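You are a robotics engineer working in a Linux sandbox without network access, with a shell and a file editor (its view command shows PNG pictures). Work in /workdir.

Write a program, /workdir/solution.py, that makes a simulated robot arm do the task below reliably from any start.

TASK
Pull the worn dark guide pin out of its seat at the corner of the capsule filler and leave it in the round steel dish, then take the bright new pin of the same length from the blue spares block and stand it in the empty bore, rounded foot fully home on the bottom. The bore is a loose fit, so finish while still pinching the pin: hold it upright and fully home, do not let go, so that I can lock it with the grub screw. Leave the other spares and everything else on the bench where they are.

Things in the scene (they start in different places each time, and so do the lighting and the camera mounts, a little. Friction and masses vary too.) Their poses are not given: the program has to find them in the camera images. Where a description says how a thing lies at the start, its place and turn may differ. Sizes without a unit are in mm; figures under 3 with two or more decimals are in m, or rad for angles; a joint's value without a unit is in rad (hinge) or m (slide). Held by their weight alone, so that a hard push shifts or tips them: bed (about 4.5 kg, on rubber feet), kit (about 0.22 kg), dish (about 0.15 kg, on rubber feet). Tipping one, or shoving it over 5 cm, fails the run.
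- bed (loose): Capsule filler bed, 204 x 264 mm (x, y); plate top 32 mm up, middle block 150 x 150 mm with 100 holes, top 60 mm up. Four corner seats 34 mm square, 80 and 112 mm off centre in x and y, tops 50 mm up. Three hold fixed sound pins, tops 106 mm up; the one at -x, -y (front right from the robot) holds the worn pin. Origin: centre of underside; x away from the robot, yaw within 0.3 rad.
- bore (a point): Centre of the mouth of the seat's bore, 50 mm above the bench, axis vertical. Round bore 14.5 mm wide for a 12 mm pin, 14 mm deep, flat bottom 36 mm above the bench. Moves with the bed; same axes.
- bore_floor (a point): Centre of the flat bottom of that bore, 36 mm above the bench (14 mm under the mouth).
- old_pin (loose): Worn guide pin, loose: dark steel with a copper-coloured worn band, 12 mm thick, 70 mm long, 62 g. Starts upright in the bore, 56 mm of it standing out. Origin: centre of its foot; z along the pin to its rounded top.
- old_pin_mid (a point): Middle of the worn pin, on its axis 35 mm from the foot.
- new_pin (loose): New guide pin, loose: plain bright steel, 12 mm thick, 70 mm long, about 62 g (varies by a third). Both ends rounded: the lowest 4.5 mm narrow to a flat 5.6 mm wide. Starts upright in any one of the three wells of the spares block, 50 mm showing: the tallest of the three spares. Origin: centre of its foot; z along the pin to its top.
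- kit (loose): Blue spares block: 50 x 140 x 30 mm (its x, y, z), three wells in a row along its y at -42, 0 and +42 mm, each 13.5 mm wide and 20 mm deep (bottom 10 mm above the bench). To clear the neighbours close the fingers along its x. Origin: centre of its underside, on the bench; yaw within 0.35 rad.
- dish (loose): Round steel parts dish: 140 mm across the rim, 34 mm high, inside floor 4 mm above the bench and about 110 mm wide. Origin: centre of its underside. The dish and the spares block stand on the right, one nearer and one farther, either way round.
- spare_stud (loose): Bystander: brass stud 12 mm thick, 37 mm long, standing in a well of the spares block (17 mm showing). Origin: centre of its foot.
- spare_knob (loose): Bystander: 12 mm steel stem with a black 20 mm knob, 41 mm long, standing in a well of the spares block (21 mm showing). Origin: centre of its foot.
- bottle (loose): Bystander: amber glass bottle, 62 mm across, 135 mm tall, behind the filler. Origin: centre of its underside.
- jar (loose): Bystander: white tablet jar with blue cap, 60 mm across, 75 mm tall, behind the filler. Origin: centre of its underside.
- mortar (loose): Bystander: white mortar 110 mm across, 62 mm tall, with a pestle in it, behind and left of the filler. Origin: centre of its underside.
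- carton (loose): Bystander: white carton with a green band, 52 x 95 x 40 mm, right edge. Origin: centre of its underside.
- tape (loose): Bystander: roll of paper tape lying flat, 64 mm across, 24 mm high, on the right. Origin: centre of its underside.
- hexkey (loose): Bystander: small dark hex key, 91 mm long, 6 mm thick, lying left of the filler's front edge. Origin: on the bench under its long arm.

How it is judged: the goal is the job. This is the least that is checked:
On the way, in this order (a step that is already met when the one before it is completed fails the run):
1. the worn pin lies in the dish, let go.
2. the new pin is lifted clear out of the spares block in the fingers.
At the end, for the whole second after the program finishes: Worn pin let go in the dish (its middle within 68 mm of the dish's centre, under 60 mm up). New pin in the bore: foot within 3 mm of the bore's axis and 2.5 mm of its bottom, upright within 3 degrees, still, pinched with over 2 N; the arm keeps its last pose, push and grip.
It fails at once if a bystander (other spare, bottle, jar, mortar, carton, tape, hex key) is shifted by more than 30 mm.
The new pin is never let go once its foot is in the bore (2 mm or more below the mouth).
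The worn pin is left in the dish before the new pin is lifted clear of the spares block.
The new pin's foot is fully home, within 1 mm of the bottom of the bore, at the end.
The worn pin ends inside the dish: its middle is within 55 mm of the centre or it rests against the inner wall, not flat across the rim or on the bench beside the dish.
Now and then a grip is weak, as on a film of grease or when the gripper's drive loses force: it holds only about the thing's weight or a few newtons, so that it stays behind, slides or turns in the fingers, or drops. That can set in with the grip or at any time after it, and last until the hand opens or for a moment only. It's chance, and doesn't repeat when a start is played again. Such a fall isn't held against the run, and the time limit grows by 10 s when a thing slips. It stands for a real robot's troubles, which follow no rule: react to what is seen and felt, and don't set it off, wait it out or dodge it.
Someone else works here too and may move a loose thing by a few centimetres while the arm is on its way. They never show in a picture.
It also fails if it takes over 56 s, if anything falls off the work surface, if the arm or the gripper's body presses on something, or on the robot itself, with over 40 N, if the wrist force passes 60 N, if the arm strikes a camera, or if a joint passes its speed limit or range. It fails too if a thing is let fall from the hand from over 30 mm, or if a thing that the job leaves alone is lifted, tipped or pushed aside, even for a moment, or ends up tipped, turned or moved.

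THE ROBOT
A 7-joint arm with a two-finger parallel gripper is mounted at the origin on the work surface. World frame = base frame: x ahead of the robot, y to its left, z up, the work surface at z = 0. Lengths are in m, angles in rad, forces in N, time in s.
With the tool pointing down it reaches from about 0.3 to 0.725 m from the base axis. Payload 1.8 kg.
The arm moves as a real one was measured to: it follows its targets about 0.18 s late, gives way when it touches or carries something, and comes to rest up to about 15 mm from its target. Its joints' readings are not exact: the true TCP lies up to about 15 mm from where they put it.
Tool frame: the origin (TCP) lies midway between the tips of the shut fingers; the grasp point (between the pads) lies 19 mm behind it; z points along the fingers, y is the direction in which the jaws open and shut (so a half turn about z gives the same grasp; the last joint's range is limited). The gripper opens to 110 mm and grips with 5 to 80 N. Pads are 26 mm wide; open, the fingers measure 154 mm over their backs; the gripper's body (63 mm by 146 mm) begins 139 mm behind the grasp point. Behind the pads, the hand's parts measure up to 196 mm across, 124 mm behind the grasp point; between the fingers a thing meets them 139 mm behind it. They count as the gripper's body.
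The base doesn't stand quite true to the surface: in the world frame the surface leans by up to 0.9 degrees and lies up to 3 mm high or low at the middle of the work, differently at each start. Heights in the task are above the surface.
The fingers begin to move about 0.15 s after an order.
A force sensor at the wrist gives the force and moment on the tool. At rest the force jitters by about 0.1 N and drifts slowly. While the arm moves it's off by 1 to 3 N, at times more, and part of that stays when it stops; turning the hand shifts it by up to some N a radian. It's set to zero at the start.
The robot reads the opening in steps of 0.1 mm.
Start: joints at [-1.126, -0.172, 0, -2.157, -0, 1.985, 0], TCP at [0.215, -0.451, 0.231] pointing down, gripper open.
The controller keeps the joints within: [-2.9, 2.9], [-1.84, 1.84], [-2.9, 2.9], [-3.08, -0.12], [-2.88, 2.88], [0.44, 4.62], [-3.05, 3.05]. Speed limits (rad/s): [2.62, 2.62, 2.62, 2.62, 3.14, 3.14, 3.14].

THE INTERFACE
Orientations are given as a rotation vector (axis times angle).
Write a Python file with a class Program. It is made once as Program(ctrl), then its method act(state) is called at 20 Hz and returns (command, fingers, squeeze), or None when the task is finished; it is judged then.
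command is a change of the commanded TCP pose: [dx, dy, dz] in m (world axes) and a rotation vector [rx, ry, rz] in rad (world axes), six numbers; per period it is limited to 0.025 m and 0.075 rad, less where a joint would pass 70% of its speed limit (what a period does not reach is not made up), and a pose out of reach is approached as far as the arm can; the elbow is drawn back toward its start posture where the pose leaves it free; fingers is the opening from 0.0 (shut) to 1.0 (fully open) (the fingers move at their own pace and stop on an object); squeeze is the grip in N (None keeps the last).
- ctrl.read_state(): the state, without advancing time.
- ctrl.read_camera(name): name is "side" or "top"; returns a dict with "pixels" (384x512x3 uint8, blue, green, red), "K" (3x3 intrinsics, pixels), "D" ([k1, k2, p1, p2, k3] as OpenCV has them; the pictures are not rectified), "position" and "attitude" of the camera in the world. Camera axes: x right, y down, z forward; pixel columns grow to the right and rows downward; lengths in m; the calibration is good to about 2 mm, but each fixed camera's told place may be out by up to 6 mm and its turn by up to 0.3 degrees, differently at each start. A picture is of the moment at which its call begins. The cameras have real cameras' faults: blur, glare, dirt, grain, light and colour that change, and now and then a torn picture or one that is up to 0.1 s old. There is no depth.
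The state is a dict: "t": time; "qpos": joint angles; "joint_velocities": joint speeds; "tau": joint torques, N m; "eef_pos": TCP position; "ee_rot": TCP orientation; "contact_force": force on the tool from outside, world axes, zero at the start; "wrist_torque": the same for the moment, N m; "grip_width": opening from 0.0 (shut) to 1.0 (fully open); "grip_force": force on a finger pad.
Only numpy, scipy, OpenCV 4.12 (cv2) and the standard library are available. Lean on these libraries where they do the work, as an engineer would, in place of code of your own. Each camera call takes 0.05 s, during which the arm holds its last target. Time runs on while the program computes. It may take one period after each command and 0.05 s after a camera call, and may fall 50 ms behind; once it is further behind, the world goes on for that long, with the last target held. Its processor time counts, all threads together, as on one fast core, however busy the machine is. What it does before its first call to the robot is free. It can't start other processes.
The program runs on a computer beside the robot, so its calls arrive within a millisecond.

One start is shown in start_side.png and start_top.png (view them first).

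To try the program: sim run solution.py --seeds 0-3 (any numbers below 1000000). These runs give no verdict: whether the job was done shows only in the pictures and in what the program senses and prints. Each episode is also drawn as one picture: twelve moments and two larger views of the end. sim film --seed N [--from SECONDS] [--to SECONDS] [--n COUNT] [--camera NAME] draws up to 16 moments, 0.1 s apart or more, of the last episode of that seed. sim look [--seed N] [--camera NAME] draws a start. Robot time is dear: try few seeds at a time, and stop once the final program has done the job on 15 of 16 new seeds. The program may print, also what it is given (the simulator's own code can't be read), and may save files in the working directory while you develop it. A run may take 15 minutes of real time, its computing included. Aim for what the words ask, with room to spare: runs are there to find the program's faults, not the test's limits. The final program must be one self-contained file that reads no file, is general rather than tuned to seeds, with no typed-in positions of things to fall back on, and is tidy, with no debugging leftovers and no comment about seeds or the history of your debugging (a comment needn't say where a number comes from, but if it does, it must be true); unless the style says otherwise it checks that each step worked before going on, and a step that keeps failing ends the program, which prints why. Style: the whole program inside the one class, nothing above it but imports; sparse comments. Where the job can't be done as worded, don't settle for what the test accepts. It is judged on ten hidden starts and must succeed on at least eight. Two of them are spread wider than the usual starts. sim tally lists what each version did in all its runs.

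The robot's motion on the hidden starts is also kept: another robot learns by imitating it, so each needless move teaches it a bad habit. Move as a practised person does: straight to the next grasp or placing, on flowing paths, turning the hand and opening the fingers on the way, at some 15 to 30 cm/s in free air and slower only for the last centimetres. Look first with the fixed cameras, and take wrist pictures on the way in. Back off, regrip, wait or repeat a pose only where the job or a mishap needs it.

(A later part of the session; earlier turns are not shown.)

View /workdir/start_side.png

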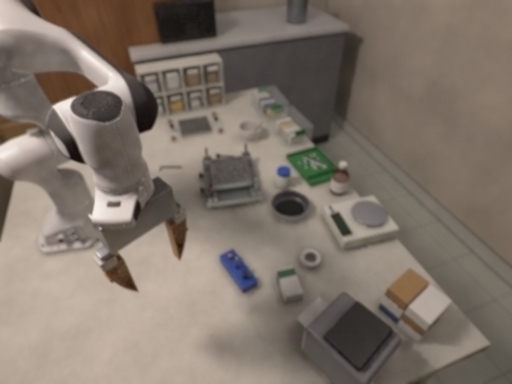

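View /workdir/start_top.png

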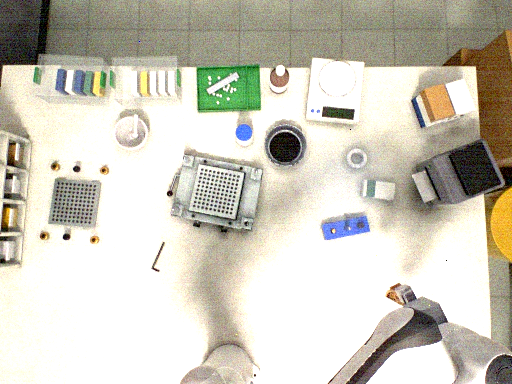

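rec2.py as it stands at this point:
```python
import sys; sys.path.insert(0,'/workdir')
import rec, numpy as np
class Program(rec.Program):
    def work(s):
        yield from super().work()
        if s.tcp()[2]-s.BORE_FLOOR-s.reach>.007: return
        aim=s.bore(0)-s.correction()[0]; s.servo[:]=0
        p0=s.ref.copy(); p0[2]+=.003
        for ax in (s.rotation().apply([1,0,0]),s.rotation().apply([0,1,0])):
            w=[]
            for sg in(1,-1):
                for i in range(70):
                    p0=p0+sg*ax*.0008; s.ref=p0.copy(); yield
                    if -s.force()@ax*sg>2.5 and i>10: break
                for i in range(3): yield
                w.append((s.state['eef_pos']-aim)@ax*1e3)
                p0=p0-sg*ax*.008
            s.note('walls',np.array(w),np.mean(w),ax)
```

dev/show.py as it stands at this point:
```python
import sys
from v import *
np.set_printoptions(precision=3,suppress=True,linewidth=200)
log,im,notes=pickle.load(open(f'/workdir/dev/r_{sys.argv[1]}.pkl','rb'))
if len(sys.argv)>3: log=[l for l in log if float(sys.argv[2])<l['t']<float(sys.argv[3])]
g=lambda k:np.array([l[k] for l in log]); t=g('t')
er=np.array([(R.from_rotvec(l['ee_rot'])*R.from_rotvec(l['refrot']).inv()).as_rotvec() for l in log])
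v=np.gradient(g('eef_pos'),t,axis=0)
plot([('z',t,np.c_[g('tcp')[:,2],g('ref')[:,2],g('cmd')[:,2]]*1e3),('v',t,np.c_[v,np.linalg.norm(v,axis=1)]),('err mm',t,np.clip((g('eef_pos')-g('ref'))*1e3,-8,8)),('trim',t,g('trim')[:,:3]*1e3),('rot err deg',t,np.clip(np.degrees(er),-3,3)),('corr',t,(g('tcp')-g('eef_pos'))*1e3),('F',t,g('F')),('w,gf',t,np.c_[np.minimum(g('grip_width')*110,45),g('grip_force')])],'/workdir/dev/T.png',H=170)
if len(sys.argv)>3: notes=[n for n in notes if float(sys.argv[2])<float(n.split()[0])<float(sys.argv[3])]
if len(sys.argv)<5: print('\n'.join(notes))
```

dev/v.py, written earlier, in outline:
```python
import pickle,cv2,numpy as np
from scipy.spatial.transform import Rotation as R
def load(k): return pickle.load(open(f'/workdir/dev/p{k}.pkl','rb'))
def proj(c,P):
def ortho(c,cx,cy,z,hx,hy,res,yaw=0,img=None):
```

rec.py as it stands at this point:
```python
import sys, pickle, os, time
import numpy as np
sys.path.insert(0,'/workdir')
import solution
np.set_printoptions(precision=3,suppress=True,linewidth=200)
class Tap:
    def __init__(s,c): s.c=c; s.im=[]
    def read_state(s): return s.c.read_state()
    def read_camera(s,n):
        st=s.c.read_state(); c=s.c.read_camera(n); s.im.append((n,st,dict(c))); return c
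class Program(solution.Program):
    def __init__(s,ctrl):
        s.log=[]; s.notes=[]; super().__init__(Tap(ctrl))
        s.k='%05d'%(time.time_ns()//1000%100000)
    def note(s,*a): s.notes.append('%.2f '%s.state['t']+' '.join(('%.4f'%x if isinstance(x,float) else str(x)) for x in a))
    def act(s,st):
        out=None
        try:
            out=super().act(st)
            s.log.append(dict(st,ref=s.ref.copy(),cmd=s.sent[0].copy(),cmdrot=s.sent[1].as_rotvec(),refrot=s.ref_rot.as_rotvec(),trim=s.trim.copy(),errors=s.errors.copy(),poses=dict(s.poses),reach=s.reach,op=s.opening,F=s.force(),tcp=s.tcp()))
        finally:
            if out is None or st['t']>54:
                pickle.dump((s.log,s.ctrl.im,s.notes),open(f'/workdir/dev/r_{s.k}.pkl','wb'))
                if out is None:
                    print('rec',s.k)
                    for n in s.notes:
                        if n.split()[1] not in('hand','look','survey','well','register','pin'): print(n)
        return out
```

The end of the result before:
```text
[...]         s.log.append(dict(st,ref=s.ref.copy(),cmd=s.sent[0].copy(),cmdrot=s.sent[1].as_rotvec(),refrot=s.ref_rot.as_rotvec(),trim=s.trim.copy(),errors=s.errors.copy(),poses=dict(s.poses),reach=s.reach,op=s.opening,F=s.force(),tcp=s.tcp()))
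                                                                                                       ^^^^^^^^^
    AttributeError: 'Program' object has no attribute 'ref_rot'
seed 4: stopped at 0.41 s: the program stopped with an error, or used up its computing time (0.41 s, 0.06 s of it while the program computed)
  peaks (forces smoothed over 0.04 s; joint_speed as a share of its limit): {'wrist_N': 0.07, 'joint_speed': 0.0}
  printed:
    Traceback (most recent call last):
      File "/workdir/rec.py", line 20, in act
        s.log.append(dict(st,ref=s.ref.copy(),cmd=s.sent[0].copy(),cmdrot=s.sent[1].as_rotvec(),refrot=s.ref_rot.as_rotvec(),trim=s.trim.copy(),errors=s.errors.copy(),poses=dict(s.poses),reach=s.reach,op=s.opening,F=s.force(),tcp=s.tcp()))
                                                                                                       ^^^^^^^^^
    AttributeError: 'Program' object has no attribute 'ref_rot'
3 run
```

```bash
cd /workdir; sed -i 's|refrot=s.ref_rot.as_rotvec()|refrot=s.attitude(s.ref_turn).as_rotvec()|' rec.py; sim run rec2.py --seeds 2-4
```

```text
seed 2: ran (22.0 s)
  peaks (forces smoothed over 0.04 s; joint_speed as a share of its limit): {'wrist_N': 6.83, 'joint_speed': 0.34}; upsets: ['dish was moved 19 mm at 1.7 s']
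  printed:
    rec 21220
    4.90 pinch [0.    0.    0.001] [ 0.01   0.027 -0.618] 0.0086
    4.90 feel 0.0002 -0.0001
    7.45 td [ 0.484 -0.053  0.048] [ 0.446 -0.011  0.   ]
    12.55 pinch [-0. -0.  0.] [-0.037  0.097 -0.062] 0.0087
    15.00 td [ 0.445 -0.012  0.09 ] [ 0.446 -0.011  0.   ]
    16.35 end [ 0.     0.    -0.001] [-2.232 -0.172  6.004]
    19.10 walls [ 0.675 -3.315] -1.3201 [ 0.98  -0.197 -0.001]
    20.70 walls [ 2.067 -0.811] 0.6279 [-0.197 -0.98  -0.003]
seed 3: ran (21.7 s)
  peaks (forces smoothed over 0.04 s; joint_speed as a share of its limit): {'wrist_N': 8.58, 'joint_speed': 0.25}; upsets: ['dish was moved 25 mm at 7.0 s']
  printed:
    rec 64172
    5.65 pinch [0.001 0.011 0.001] [0.831 0.469 0.007] 0.0086
    5.65 feel 0.0130 -0.0013
    8.75 td [ 0.5   -0.359  0.053] [0.49  0.055 0.   ]
    12.05 pinch [-0.     0.    -0.001] [0.089 0.171 0.299] 0.0088
    14.50 td [0.491 0.056 0.084] [0.49  0.055 0.   ]
    16.00 end [ 0.001  0.001 -0.007] [-2.408 -0.387  9.185]
    18.65 walls [ 2.007 -2.119] -0.0559 [ 0.971 -0.24   0.003]
    20.40 walls [ 1.399 -1.589] -0.0952 [-0.24  -0.971 -0.001]
seed 4: ran (21.12 s, 0.17 s of it while the program computed)
  peaks (forces smoothed over 0.04 s; joint_speed as a share of its limit): {'wrist_N': 10.07, 'joint_speed': 0.35}
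  printed:
    rec 44802
    5.25 pinch [0.    0.009 0.001] [-0.333  0.592 -0.016] 0.0087
    5.25 feel 0.0107 -0.0013
    8.35 td [ 0.511 -0.35   0.059] [0.429 0.087 0.   ]
    12.00 pinch [ 0. -0.  0.] [ 0.031 -0.39   1.653] 0.0088
    14.20 td [0.429 0.088 0.085] [0.429 0.087 0.   ]
    15.45 end [-0.002  0.     0.001] [-2.371 -0.587  5.813]
    18.05 walls [-0.656 -4.188] -2.4220 [ 0.992 -0.124  0.008]
    19.65 walls [ 2.388 -0.602] 0.8928 [-0.124 -0.992  0.006]
seed 2 drawn, picture: /workdir/pics/film_17_2.png
seed 3 drawn, picture: /workdir/pics/film_17_3.png
seed 4 drawn, picture: /workdir/pics/film_17_4.png
3 run
```

```bash
cd /workdir/dev; python3 show.py 64172 0 16.2; grep -h . /dev/null; for k in 21220 44802; do python3 -c "
import pickle;print('\n'.join(n for n in pickle.load(open('r_$k.pkl','rb'))[2] if 'look bed' not in n and 'survey' not in n))"; done
```

View /workdir/dev/T.png

```text
0.55 look bed [-0.063  0.098  0.42 ] 1.0000
0.70 hand [ 0.246 -0.409  0.23 ] [-0.19 -0.32] 0.5650 True [1.84  3.799] [3.36  3.056 2.566]
0.85 look bed [ 0.108 -0.11   0.393] 1.0000
1.00 hand [ 0.276 -0.345  0.225] [-0.44 -0.07] 0.6230 True [0.937 2.357] [1.884 4.692 1.335]
1.15 look bed [-0.072  0.061 -0.148] 1.0000
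1.30 hand [ 0.309 -0.279  0.21 ] [-1.25  2.81] 0.5493 True [1.445 2.552] [0.641 4.771 0.78 ]
1.45 look bed [ 0.079 -0.003  0.254] 1.0000
1.60 hand [ 0.355 -0.195  0.195] [-0.19  0.62] 0.4903 True [1.138 2.355] [-0.603  4.752  0.71 ]
1.75 look bed [ 0.052 -0.084 -0.111] 1.0000
1.90 hand [ 0.39  -0.125  0.183] [-1.19  0.25] 0.3409 True [0.804 1.7  ] [-3.125  5.782 -0.44 ]
2.05 look bed [-0.139  0.043 -0.989] 1.0000
2.20 hand [ 0.425 -0.059  0.167] [-0.56  0.87] 0.2855 True [1.061 1.826] [-4.485  5.807 -0.627]
2.35 look bed [0.175 0.135 0.288] 1.0000
2.50 hand [0.464 0.013 0.154] [-0.06 -4.93] 0.4169 True [0.72  1.388] [-4.545  8.047  2.014]
2.65 look bed [ 0.146  0.171 -0.352] 0.6800
2.80 hand [0.486 0.051 0.127] [ 0.  -2.5] 0.5218 True [0.458 1.349] [-3.672  9.038  3.749]
2.95 look bed [ 0.053  0.192 -0.867] 0.5700
3.10 hand [0.493 0.057 0.1  ] [-0.19 -4.57] 0.5222 True [0.388 1.221] [-2.311 10.737  5.507]
3.25 look bed [-0.075  0.074  1.563] 0.5700
3.40 hand [0.493 0.058 0.083] [-0.31 -4.93] 0.4369 False [0.39  1.217] [-2.029 10.778  5.546]
3.55 look bed [-0.071 -0.071  0.705] 0.6500
3.70 hand [0.491 0.057 0.07 ] [-0.06 -4.93] 0.3782 False [0.379 1.083] [-1.826 10.782  5.552]
3.85 look bed [-0.067 -0.036  1.293] 0.6800
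4.00 hand [0.491 0.057 0.07 ] [-0.06 -4.93] 0.3702 False [0.375 1.078] [-1.808 10.812  5.569]
4.15 look bed [0.148 0.029 1.143] 0.6800
4.30 hand [0.492 0.056 0.071] [-0.13 -4.93] 0.3788 False [0.374 1.076] [-1.8   10.843  5.588]
4.45 look bed [ 0.138 -0.007  0.771] 0.6800
4.60 hand [0.491 0.055 0.072] [-0.19 -4.93] 0.3723 False [0.378 1.076] [-1.786 10.863  5.599]
4.75 look bed [-0.053  0.01  -0.037] 0.6600
4.90 hand [0.492 0.055 0.073] [-0.19 -4.93] 0.3749 False [0.378 1.076] [-1.785 10.887  5.612]
5.05 look bed [-0.026 -0.031  0.762] 0.6800
5.65 pinch [0.001 0.011 0.001] [0.831 0.469 0.007] 0.0086
5.65 feel 0.0130 -0.0013
5.65 look dish [-1.655 -3.246  0.   ] 0.2870
5.80 look kit [ -1.171  -2.202 -12.976] 0.1601
5.95 look dish [-1.748 -3.455  0.   ] 0.2867
6.10 look kit [-0.674 -1.109 -6.934] 0.1597
6.25 look dish [0.118 0.154 0.   ] 0.2815
6.40 look kit [-0.03   0.266 -1.201] 0.1541
6.55 look dish [0.062 0.079 0.   ] 0.2775
6.70 look kit [-0.078  0.086 -1.767] 0.1552
6.85 look dish [ 0.019  0.032 -0.   ] 0.2780
7.00 look kit [-0.405 -0.664 -1.759] 0.1429
7.15 look dish [-13.057  20.237   0.   ] 0.2697
7.30 look kit [-0.01  -0.067 -4.371] 0.1349
7.45 look dish [-13.144  20.058   0.   ] 0.2618
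7.60 look kit [ -0.32   -1.285 -10.008] 0.1354
7.75 look dish [-0.403 -0.664  0.   ] 0.2568
7.90 look kit [ -0.604 -20.781 -32.309] 0.1160
8.05 look dish [-0.946 -1.745  0.   ] 0.2438
8.20 look kit [  0.796 -24.927 -39.578] 0.1029
8.35 look dish [-0.718 -1.453  0.   ] 0.2240
8.50 look kit [  0.619 -24.975 -38.598] 0.1027
8.65 look dish [-0.141 -0.309  0.   ] 0.2283
8.75 td [ 0.5   -0.359  0.053] [0.49  0.055 0.   ]
9.30 look kit [   3.375   -1.54  -104.562] 0.0936
9.55 look kit [   4.457   -2.611 -133.142] 0.0942
9.80 look kit [  0.004 -23.461 -33.746] 0.1069
10.05 look kit [ -0.63  -20.756 -32.908] 0.1204
10.20 hand [ 0.538 -0.313  0.156] [-1.5   0.94] 0.5566 True [1.294 2.521] [-1.154  0.629 12.275]
10.35 look kit [-1.319 -2.059  4.797] 0.1309
10.50 hand [ 0.585 -0.261  0.144] [-1.19  1.31] 0.6453 True [0.737 1.11 ] [-2.56   1.78  11.187]
10.65 look kit [-0.732 -1.747 -1.268] 0.1473
10.80 hand [ 0.607 -0.242  0.101] [-1.12  1.94] 0.5932 True [0.436 1.48 ] [-3.86   2.603  8.062]
10.95 look kit [-0.283 -1.185 15.383] 0.1309
11.10 hand [ 0.613 -0.241  0.07 ] [ 0.25 -4.93] 0.5406 False [0.395 1.175] [-3.573  2.525  8.114]
11.25 look kit [-0.533 -1.46  15.559] 0.1256
11.40 hand [ 0.613 -0.24   0.052] [ 0.38 -4.93] 0.5013 False [0.402 1.169] [-3.387  2.415  8.097]
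12.05 pinch [-0.     0.    -0.001] [0.089 0.171 0.299] 0.0088
12.05 look bed [-0.165 -0.165 -2.061] 1.0000
12.40 look bed [-0.145 -0.197 -2.281] 1.0000
12.75 look bed [-0.094 -0.126 -0.628] 1.0000
12.90 hand [ 0.591 -0.179  0.175] [0.   1.69] 0.6086 True [2.08  2.686] [-5.914  2.711  6.858]
13.05 hand [ 0.575 -0.145  0.183] [0.19 0.56] 0.5394 True [2.306 1.853] [-6.536  2.458  6.438]
13.20 look bed [ 0.143  0.208 -0.269] 0.9900
13.35 hand [ 0.544 -0.076  0.183] [0.25 3.87] 0.5385 True [2.146 1.755] [-7.763  1.878  4.817]
13.50 hand [ 0.528 -0.037  0.182] [0.44 0.5 ] 0.6628 True [2.138 1.791] [-8.284  1.485  4.58 ]
13.65 look bed [0.218 0.146 0.295] 0.5700
13.80 hand [0.5   0.029 0.172] [ 0.25 -4.93] 0.6700 False [1.292 1.167] [-9.042  0.709  4.267]
13.95 hand [0.493 0.045 0.148] [ 0.81 -0.56] 0.6156 True [0.632 1.737] [-8.645  0.22   3.935]
14.10 look bed [0.275 0.05  4.574] 0.4800
14.25 hand [0.49  0.053 0.1  ] [ 0.06 -4.87] 0.5615 True [0.389 1.425] [-8.047 -0.056  4.687]
14.40 hand [0.491 0.055 0.089] [ 0.06 -4.93] 0.5497 False [0.395 1.164] [-7.956 -0.147  4.691]
14.50 td [0.491 0.056 0.084] [0.49  0.055 0.   ]
16.00 end [ 0.001  0.001 -0.007] [-2.408 -0.387  9.185]
0.00 well [ 0.51  0.   -0.18] [-0.35 -0.06 -0.41]
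0.00 well [ 0.46  0.04 -0.16] [-0.4  -0.11 -0.44]
0.00 register kit [-1.25 -0.75] 0.2266 True
0.00 register pin [0.75 0.81] 0.3654 True
0.00 hand [ 0.216 -0.456  0.232] [ 2.38 -4.93] 0.6313 True [0.288 0.861] [7.481 1.568 3.38 ]
0.70 hand [ 0.248 -0.409  0.23 ] [ 0.06 -0.13] 0.5095 True [1.71  3.757] [6.906 1.877 3.298]
1.00 hand [ 0.277 -0.345  0.223] [-0.25  0.06] 0.5058 True [0.912 2.328] [5.582 2.887 2.526]
1.30 hand [ 0.306 -0.282  0.207] [-0.13  0.31] 0.4065 True [1.145 2.18 ] [4.598 3.159 2.307]
1.60 hand [ 0.349 -0.202  0.189] [-0.13  0.37] 0.3740 True [1.302 2.553] [3.447 3.524 2.129]
1.90 hand [ 0.386 -0.122  0.173] [-0.81  0.19] 0.3303 True [0.825 1.851] [1.181 4.598 1.132]
2.20 hand [ 0.418 -0.059  0.154] [-1.5   0.93] 0.5825 True [0.958 1.489] [-0.939  5.437  0.357]
2.50 hand [ 0.441 -0.016  0.126] [-0.5  -0.56] 0.5810 True [0.45  1.169] [-2.239  6.152  0.145]
2.80 hand [ 0.447 -0.01   0.101] [0.38 1.63] 0.6517 True [0.406 1.191] [-2.281  5.49   0.113]
3.10 hand [ 0.448 -0.01   0.08 ] [ 0.06 -1.37] 0.5951 True [0.377 1.19 ] [-1.85   5.784  0.642]
3.40 hand [ 0.446 -0.009  0.07 ] [0.06 0.31] 0.5639 True [0.379 1.06 ] [-1.822  5.591  0.675]
3.70 hand [ 0.447 -0.01   0.071] [0.12 0.18] 0.5564 True [0.382 1.06 ] [-1.755  5.479  0.753]
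4.00 hand [ 0.447 -0.01   0.071] [-0.06 -0.18] 0.5563 True [0.382 1.059] [-1.745  5.574  0.775]
4.30 hand [ 0.446 -0.011  0.072] [0.06 0.25] 0.5599 True [0.381 1.059] [-1.735  5.502  0.775]
4.90 pinch [0.    0.    0.001] [ 0.01   0.027 -0.618] 0.0086
4.90 feel 0.0002 -0.0001
4.90 look dish [26.401 31.895  0.   ] 0.2402
5.05 look kit [-0.741 -0.033  4.751] 0.2475
5.20 look dish [26.494 31.563  0.   ] 0.2392
5.35 look kit [-0.38   0.023  2.767] 0.2438
5.50 look dish [ 0.109 -0.017  0.   ] 0.2350
5.65 look kit [0.041 0.129 0.361] 0.2355
5.80 look dish [35.991 60.92  -0.   ] 0.2381
5.95 look kit [-0.036  0.077  0.681] 0.2355
6.10 look dish [34.702 61.662 -0.   ] 0.2288
6.25 look kit [-0.027  0.056  0.881] 0.2384
6.40 look dish [48.468 78.959 -0.   ] 0.2496
6.55 look kit [-0.034 -0.273 -1.145] 0.2422
6.70 look dish [-0.688  0.218 -0.   ] 0.2447
6.85 look kit [0.117 0.426 0.725] 0.2432
7.00 look dish [ 0.225  0.835 -0.   ] 0.2507
7.15 look kit [ 0.  0. -0.] 0.2507
7.30 look dish [74.769 72.044  0.   ] 0.2960
7.45 td [ 0.484 -0.053  0.048] [ 0.446 -0.011  0.   ]
8.20 look kit [ 0.  0. -0.] 0.2606
8.45 look kit [ 0.  0. -0.] 0.2608
8.70 look kit [ 0.  0. -0.] 0.2481
8.95 look kit [0.118 0.334 0.062] 0.2436
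9.10 hand [ 0.524 -0.092  0.16 ] [ 0.06 -0.56] 0.7405 True [2.874 1.199] [-0.461  7.599  1.893]
9.25 look kit [ 0.061  0.155 -0.289] 0.2293
9.40 hand [ 0.581 -0.144  0.152] [-1.69 -1.69] 0.6496 True [2.573 1.608] [0.835 8.971 3.017]
9.55 look kit [ 0.181  0.394 -1.263] 0.2268
9.70 hand [ 0.611 -0.177  0.114] [-0.13  0.13] 0.6567 True [0.729 2.017] [1.665 9.506 3.135]
9.85 look kit [-0.397 -0.798 -7.338] 0.2341
10.00 hand [ 0.618 -0.181  0.079] [-0.19  0.5 ] 0.5939 True [0.413 1.19 ] [1.769 9.572 2.842]
10.15 look kit [-0.491 -0.6   -0.411] 0.2361
10.30 hand [ 0.619 -0.182  0.062] [ 0.   -2.06] 0.5603 True [0.395 1.229] [2.147 9.791 3.648]
10.45 look kit [-0.429 -0.938  2.996] 0.2225
10.60 hand [ 0.619 -0.183  0.045] [ 0.06 -4.93] 0.4819 False [0.392 1.108] [2.304 9.779 3.653]
10.75 look kit [-0.102 -0.422  3.842] 0.2227
10.90 hand [ 0.619 -0.183  0.045] [ 0.06 -4.93] 0.4820 False [0.394 1.089] [2.304 9.782 3.653]
11.05 look kit [-0.086  0.015  3.227] 0.2253
11.20 hand [ 0.618 -0.184  0.047] [ 0.13 -4.93] 0.4837 False [0.39  1.085] [2.311 9.774 3.649]
11.35 look kit [ 0.035  0.216 -0.858] 0.2197
11.50 hand [ 0.618 -0.184  0.047] [ 0.06 -4.93] 0.4873 False [0.389 1.085] [2.313 9.774 3.649]
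11.65 look kit [0.048 0.223 1.062] 0.2196
11.80 hand [ 0.618 -0.184  0.047] [ 0.12 -4.93] 0.4824 False [0.39  1.085] [2.313 9.773 3.648]
11.95 look kit [ 0.032 -0.152 -0.885] 0.2196
12.55 pinch [-0. -0.  0.] [-0.037  0.097 -0.062] 0.0087
13.40 hand [ 0.573 -0.141  0.18 ] [0.06 1.32] 0.6572 True [2.763 2.105] [0.313 8.85  2.736]
13.55 hand [ 0.544 -0.115  0.188] [ 0.31 -0.12] 0.7655 True [2.991 1.435] [-0.272  8.261  2.542]
13.85 hand [ 0.486 -0.06   0.189] [ 0.13 -0.13] 0.7713 True [2.555 1.267] [-1.42   6.865  2.01 ]
14.00 hand [ 0.463 -0.037  0.179] [-0.25  0.19] 0.7436 True [1.805 1.262] [-1.83   6.223  1.759]
14.30 hand [ 0.444 -0.019  0.128] [-0.19 -0.69] 0.5814 True [0.406 1.787] [-1.989  5.611  1.695]
14.45 hand [ 0.442 -0.017  0.107] [-0.31 -0.56] 0.5627 True [0.392 1.384] [-2.033  5.604  1.73 ]
14.75 hand [ 0.443 -0.013  0.088] [-0.13  0.62] 0.5856 True [0.397 1.062] [-2.084  5.608  1.653]
14.90 hand [ 0.444 -0.012  0.09 ] [0.19 1.31] 0.6080 True [0.41  1.088] [-2.081  5.551  1.509]
15.00 td [ 0.445 -0.012  0.09 ] [ 0.446 -0.011  0.   ]
16.35 end [ 0.     0.    -0.001] [-2.232 -0.172  6.004]
19.10 walls [ 0.675 -3.315] -1.3201 [ 0.98  -0.197 -0.001]
20.70 walls [ 2.067 -0.811] 0.6279 [-0.197 -0.98  -0.003]
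0.00 well [0.36 0.01 0.77] [-0.29 -0.76 -0.56]
0.00 well [0.35 0.02 0.75] [-0.26 -0.71 -0.52]
0.00 register kit [ 0.31 -1.25] 0.2712 True
0.00 register pin [-0.56  1.19] 0.1193 True
0.00 hand [ 0.214 -0.453  0.232] [-0.19 -0.75] 0.7120 True [0.291 0.864] [-1.228 -0.326  0.865]
0.70 hand [ 0.236 -0.409  0.228] [-0.56  0.06] 0.5920 True [1.503 3.668] [-1.617  1.025  0.362]
1.00 hand [ 0.259 -0.341  0.224] [-0.94 -0.25] 0.6548 True [0.793 2.352] [-3.732  4.066 -2.318]
1.30 hand [ 0.282 -0.273  0.209] [-0.25  0.31] 0.6495 True [0.993 2.215] [-4.754  4.044 -2.642]
1.60 hand [ 0.317 -0.19   0.196] [-0.31  0.44] 0.5470 True [1.158 2.639] [-5.998  3.678 -2.971]
1.90 hand [ 0.35  -0.106  0.181] [-0.62  0.13] 0.5384 True [0.687 1.879] [-7.976  3.497 -3.837]
2.20 hand [ 0.375 -0.039  0.168] [-0.5  -0.62] 0.3497 True [0.784 1.617] [-9.007  3.414 -3.76 ]
2.50 hand [0.407 0.033 0.155] [-1.25 -3.37] 0.2629 True [0.742 1.555] [-10.245   5.497  -2.304]
2.80 hand [0.424 0.081 0.129] [-0.62 -2.87] 0.2959 True [0.519 1.222] [-10.293   6.967  -1.038]
3.10 hand [0.431 0.089 0.102] [-1.06 -2.56] 0.2169 True [0.4   1.208] [-11.139   8.739  -0.947]
3.40 hand [0.431 0.09  0.083] [-0.19 -0.94] 0.2118 True [0.381 1.227] [-11.171   9.244  -0.816]
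3.70 hand [0.43  0.089 0.07 ] [-0.37 -2.56] 0.1916 True [0.386 1.093] [-10.924  10.526  -0.336]
4.00 hand [0.43  0.09  0.071] [-0.37 -2.37] 0.2084 True [0.383 1.093] [-10.703  11.499   0.056]
4.30 hand [0.429 0.088 0.072] [ 0.   -1.19] 0.2051 True [0.381 1.091] [-10.441  11.781   0.351]
4.60 hand [0.429 0.087 0.073] [-0.19 -1.57] 0.1828 True [0.381 1.09 ] [-10.261  12.207   0.629]
5.25 pinch [0.    0.009 0.001] [-0.333  0.592 -0.016] 0.0087
5.25 feel 0.0107 -0.0013
5.25 look dish [-1.501 -4.194  0.   ] 0.4249
5.40 look kit [-0.273 -0.619  6.688] 0.2123
5.55 look dish [-1.382 -3.804  0.   ] 0.4234
5.70 look kit [ 0.081 -0.352  0.316] 0.2176
5.85 look dish [-0.118 -0.309  0.   ] 0.4254
6.00 look kit [-0.338  0.179 -0.454] 0.2138
6.15 look dish [-0.114 -0.214  0.   ] 0.4302
6.30 look kit [-0.089  0.831  0.497] 0.2220
6.45 look dish [-0.467 -0.012  0.   ] 0.4333
6.60 look kit [ 0.235 -0.209  4.334] 0.2261
6.75 look dish [-0.155  0.161  0.   ] 0.4279
6.90 look kit [-0.009 -0.133  1.125] 0.2220
7.05 look dish [0.324 0.59  0.   ] 0.4486
7.20 look kit [-0.009  0.077  3.835] 0.2320
7.35 look dish [0.247 0.375 0.   ] 0.4313
7.50 look kit [ 0.093 -0.109  4.283] 0.2275
7.65 look dish [0.349 0.378 0.   ] 0.4168
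7.80 look kit [-0.042 -0.378  2.392] 0.2366
7.95 look dish [0.797 1.269 0.   ] 0.4273
8.10 look kit [ 0.235 -0.414  1.908] 0.2349
8.25 look dish [0.595 0.808 0.   ] 0.4328
8.35 td [ 0.511 -0.35   0.059] [0.429 0.087 0.   ]
8.95 look kit [0.361 0.834 2.08 ] 0.2492
9.20 look kit [ 0.101  1.245 -1.085] 0.2420
9.45 look kit [-0.265 -0.192 -7.567] 0.2371
9.70 look kit [-0.05  -0.474 -3.028] 0.2310
9.85 hand [ 0.486 -0.303  0.153] [-1.44  2.19] 0.5303 True [2.701 2.003] [-5.74   2.139  2.665]
10.00 look kit [-0.219  0.909 -4.06 ] 0.2290
10.15 hand [ 0.443 -0.23   0.153] [-0.69  1.06] 0.4936 True [2.479 1.994] [-7.247  1.723  2.401]
10.30 look kit [-0.42  -0.932 -2.334] 0.2267
10.45 hand [ 0.412 -0.183  0.129] [-0.69  0.31] 0.6075 True [0.853 1.438] [-8.238  1.479  2.624]
10.60 look kit [ 0.144 -2.438  1.521] 0.2152
10.75 hand [ 0.404 -0.175  0.087] [-1.19 -4.93] 0.5786 False [0.417 1.376] [-8.651  1.382  2.653]
10.90 look kit [ 0.04  -3.299  5.019] 0.1885
11.05 hand [ 0.406 -0.173  0.064] [-0.81 -4.25] 0.4489 True [0.409 1.178] [-9.14   2.195  2.513]
11.20 look kit [-0.223  3.716 11.105] 0.1628
11.35 hand [ 0.406 -0.173  0.046] [-0.31 -4.93] 0.3371 False [0.398 1.127] [-9.312  2.228  2.51 ]
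12.00 pinch [ 0. -0.  0.] [ 0.031 -0.39   1.653] 0.0088
12.85 hand [ 0.41  -0.111  0.174] [0.25 4.75] 0.3796 True [0.598 2.893] [-9.256  2.273  2.346]
13.00 hand [ 0.413 -0.074  0.182] [0.25 0.94] 0.2467 True [0.54  2.241] [-9.688  2.241  2.376]
13.30 hand [0.417 0.003 0.181] [-0.37 -1.63] 0.3044 True [0.651 1.847] [-10.767   2.253   2.651]
13.45 hand [0.419 0.038 0.182] [-0.44 -2.75] 0.4023 True [0.474 1.634] [-11.236   2.321   2.996]
13.75 hand [0.426 0.08  0.142] [-0.81 -4.93] 0.3804 True [0.454 1.788] [-12.207   2.462   3.546]
13.90 hand [0.427 0.085 0.114] [-0.31 -4.93] 0.2893 True [0.44 1.73] [-12.316   2.49    4.017]
14.20 td [0.429 0.088 0.085] [0.429 0.087 0.   ]
15.45 end [-0.002  0.     0.001] [-2.371 -0.587  5.813]
18.05 walls [-0.656 -4.188] -2.4220 [ 0.992 -0.124  0.008]
19.65 walls [ 2.388 -0.602] 0.8928 [-0.124 -0.992  0.006]
```

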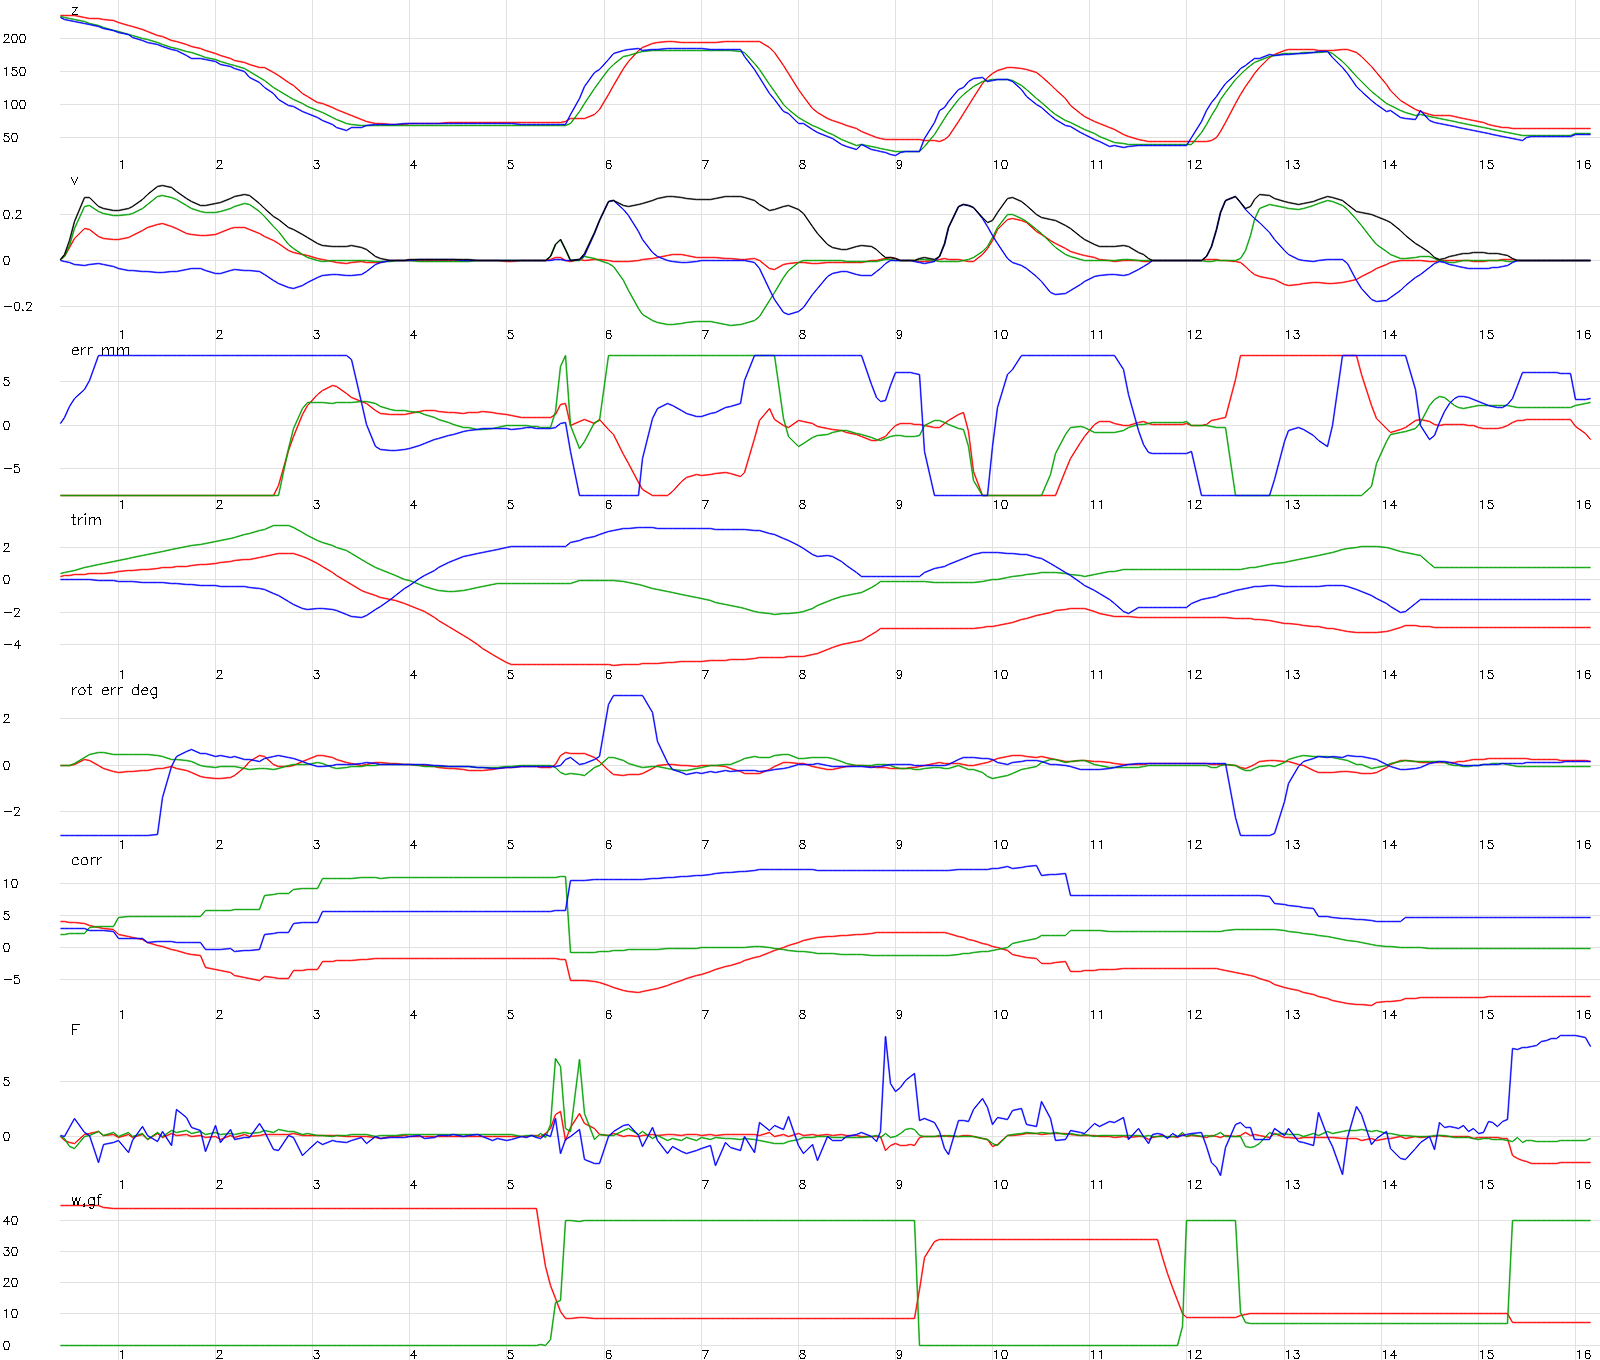

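```bash
cd /workdir/dev; cat > cap.py <<'E'
from v import *
O=[]
for k in ('0','21220','64172','44802'):
    log,im,notes=pickle.load(open(f'r_{k}.pkl','rb'))
    sel=[(st,c) for n,st,c in im if n=='top']
    for i in np.linspace(3,len(sel)-1,7).astype(int):
        st,c=sel[i]; Rm=R.from_rotvec(st['ee_rot'])
        u=proj(c,st['eef_pos']+Rm.apply([0,0,-.43]))[0]; a=cv2.getRectSubPix(c['pixels'],(74,74),tuple(u))
        o=cv2.resize(a,None,fx=3,fy=3,interpolation=cv2.INTER_CUBIC); cv2.circle(o,(111,111),2,(0,0,255),-1); O.append(o)
cv2.imwrite('S.png',np.vstack([np.hstack(O[i:i+7]) for i in range(0,len(O),7)]))
E
python3 cap.py
```

View /workdir/dev/S.png

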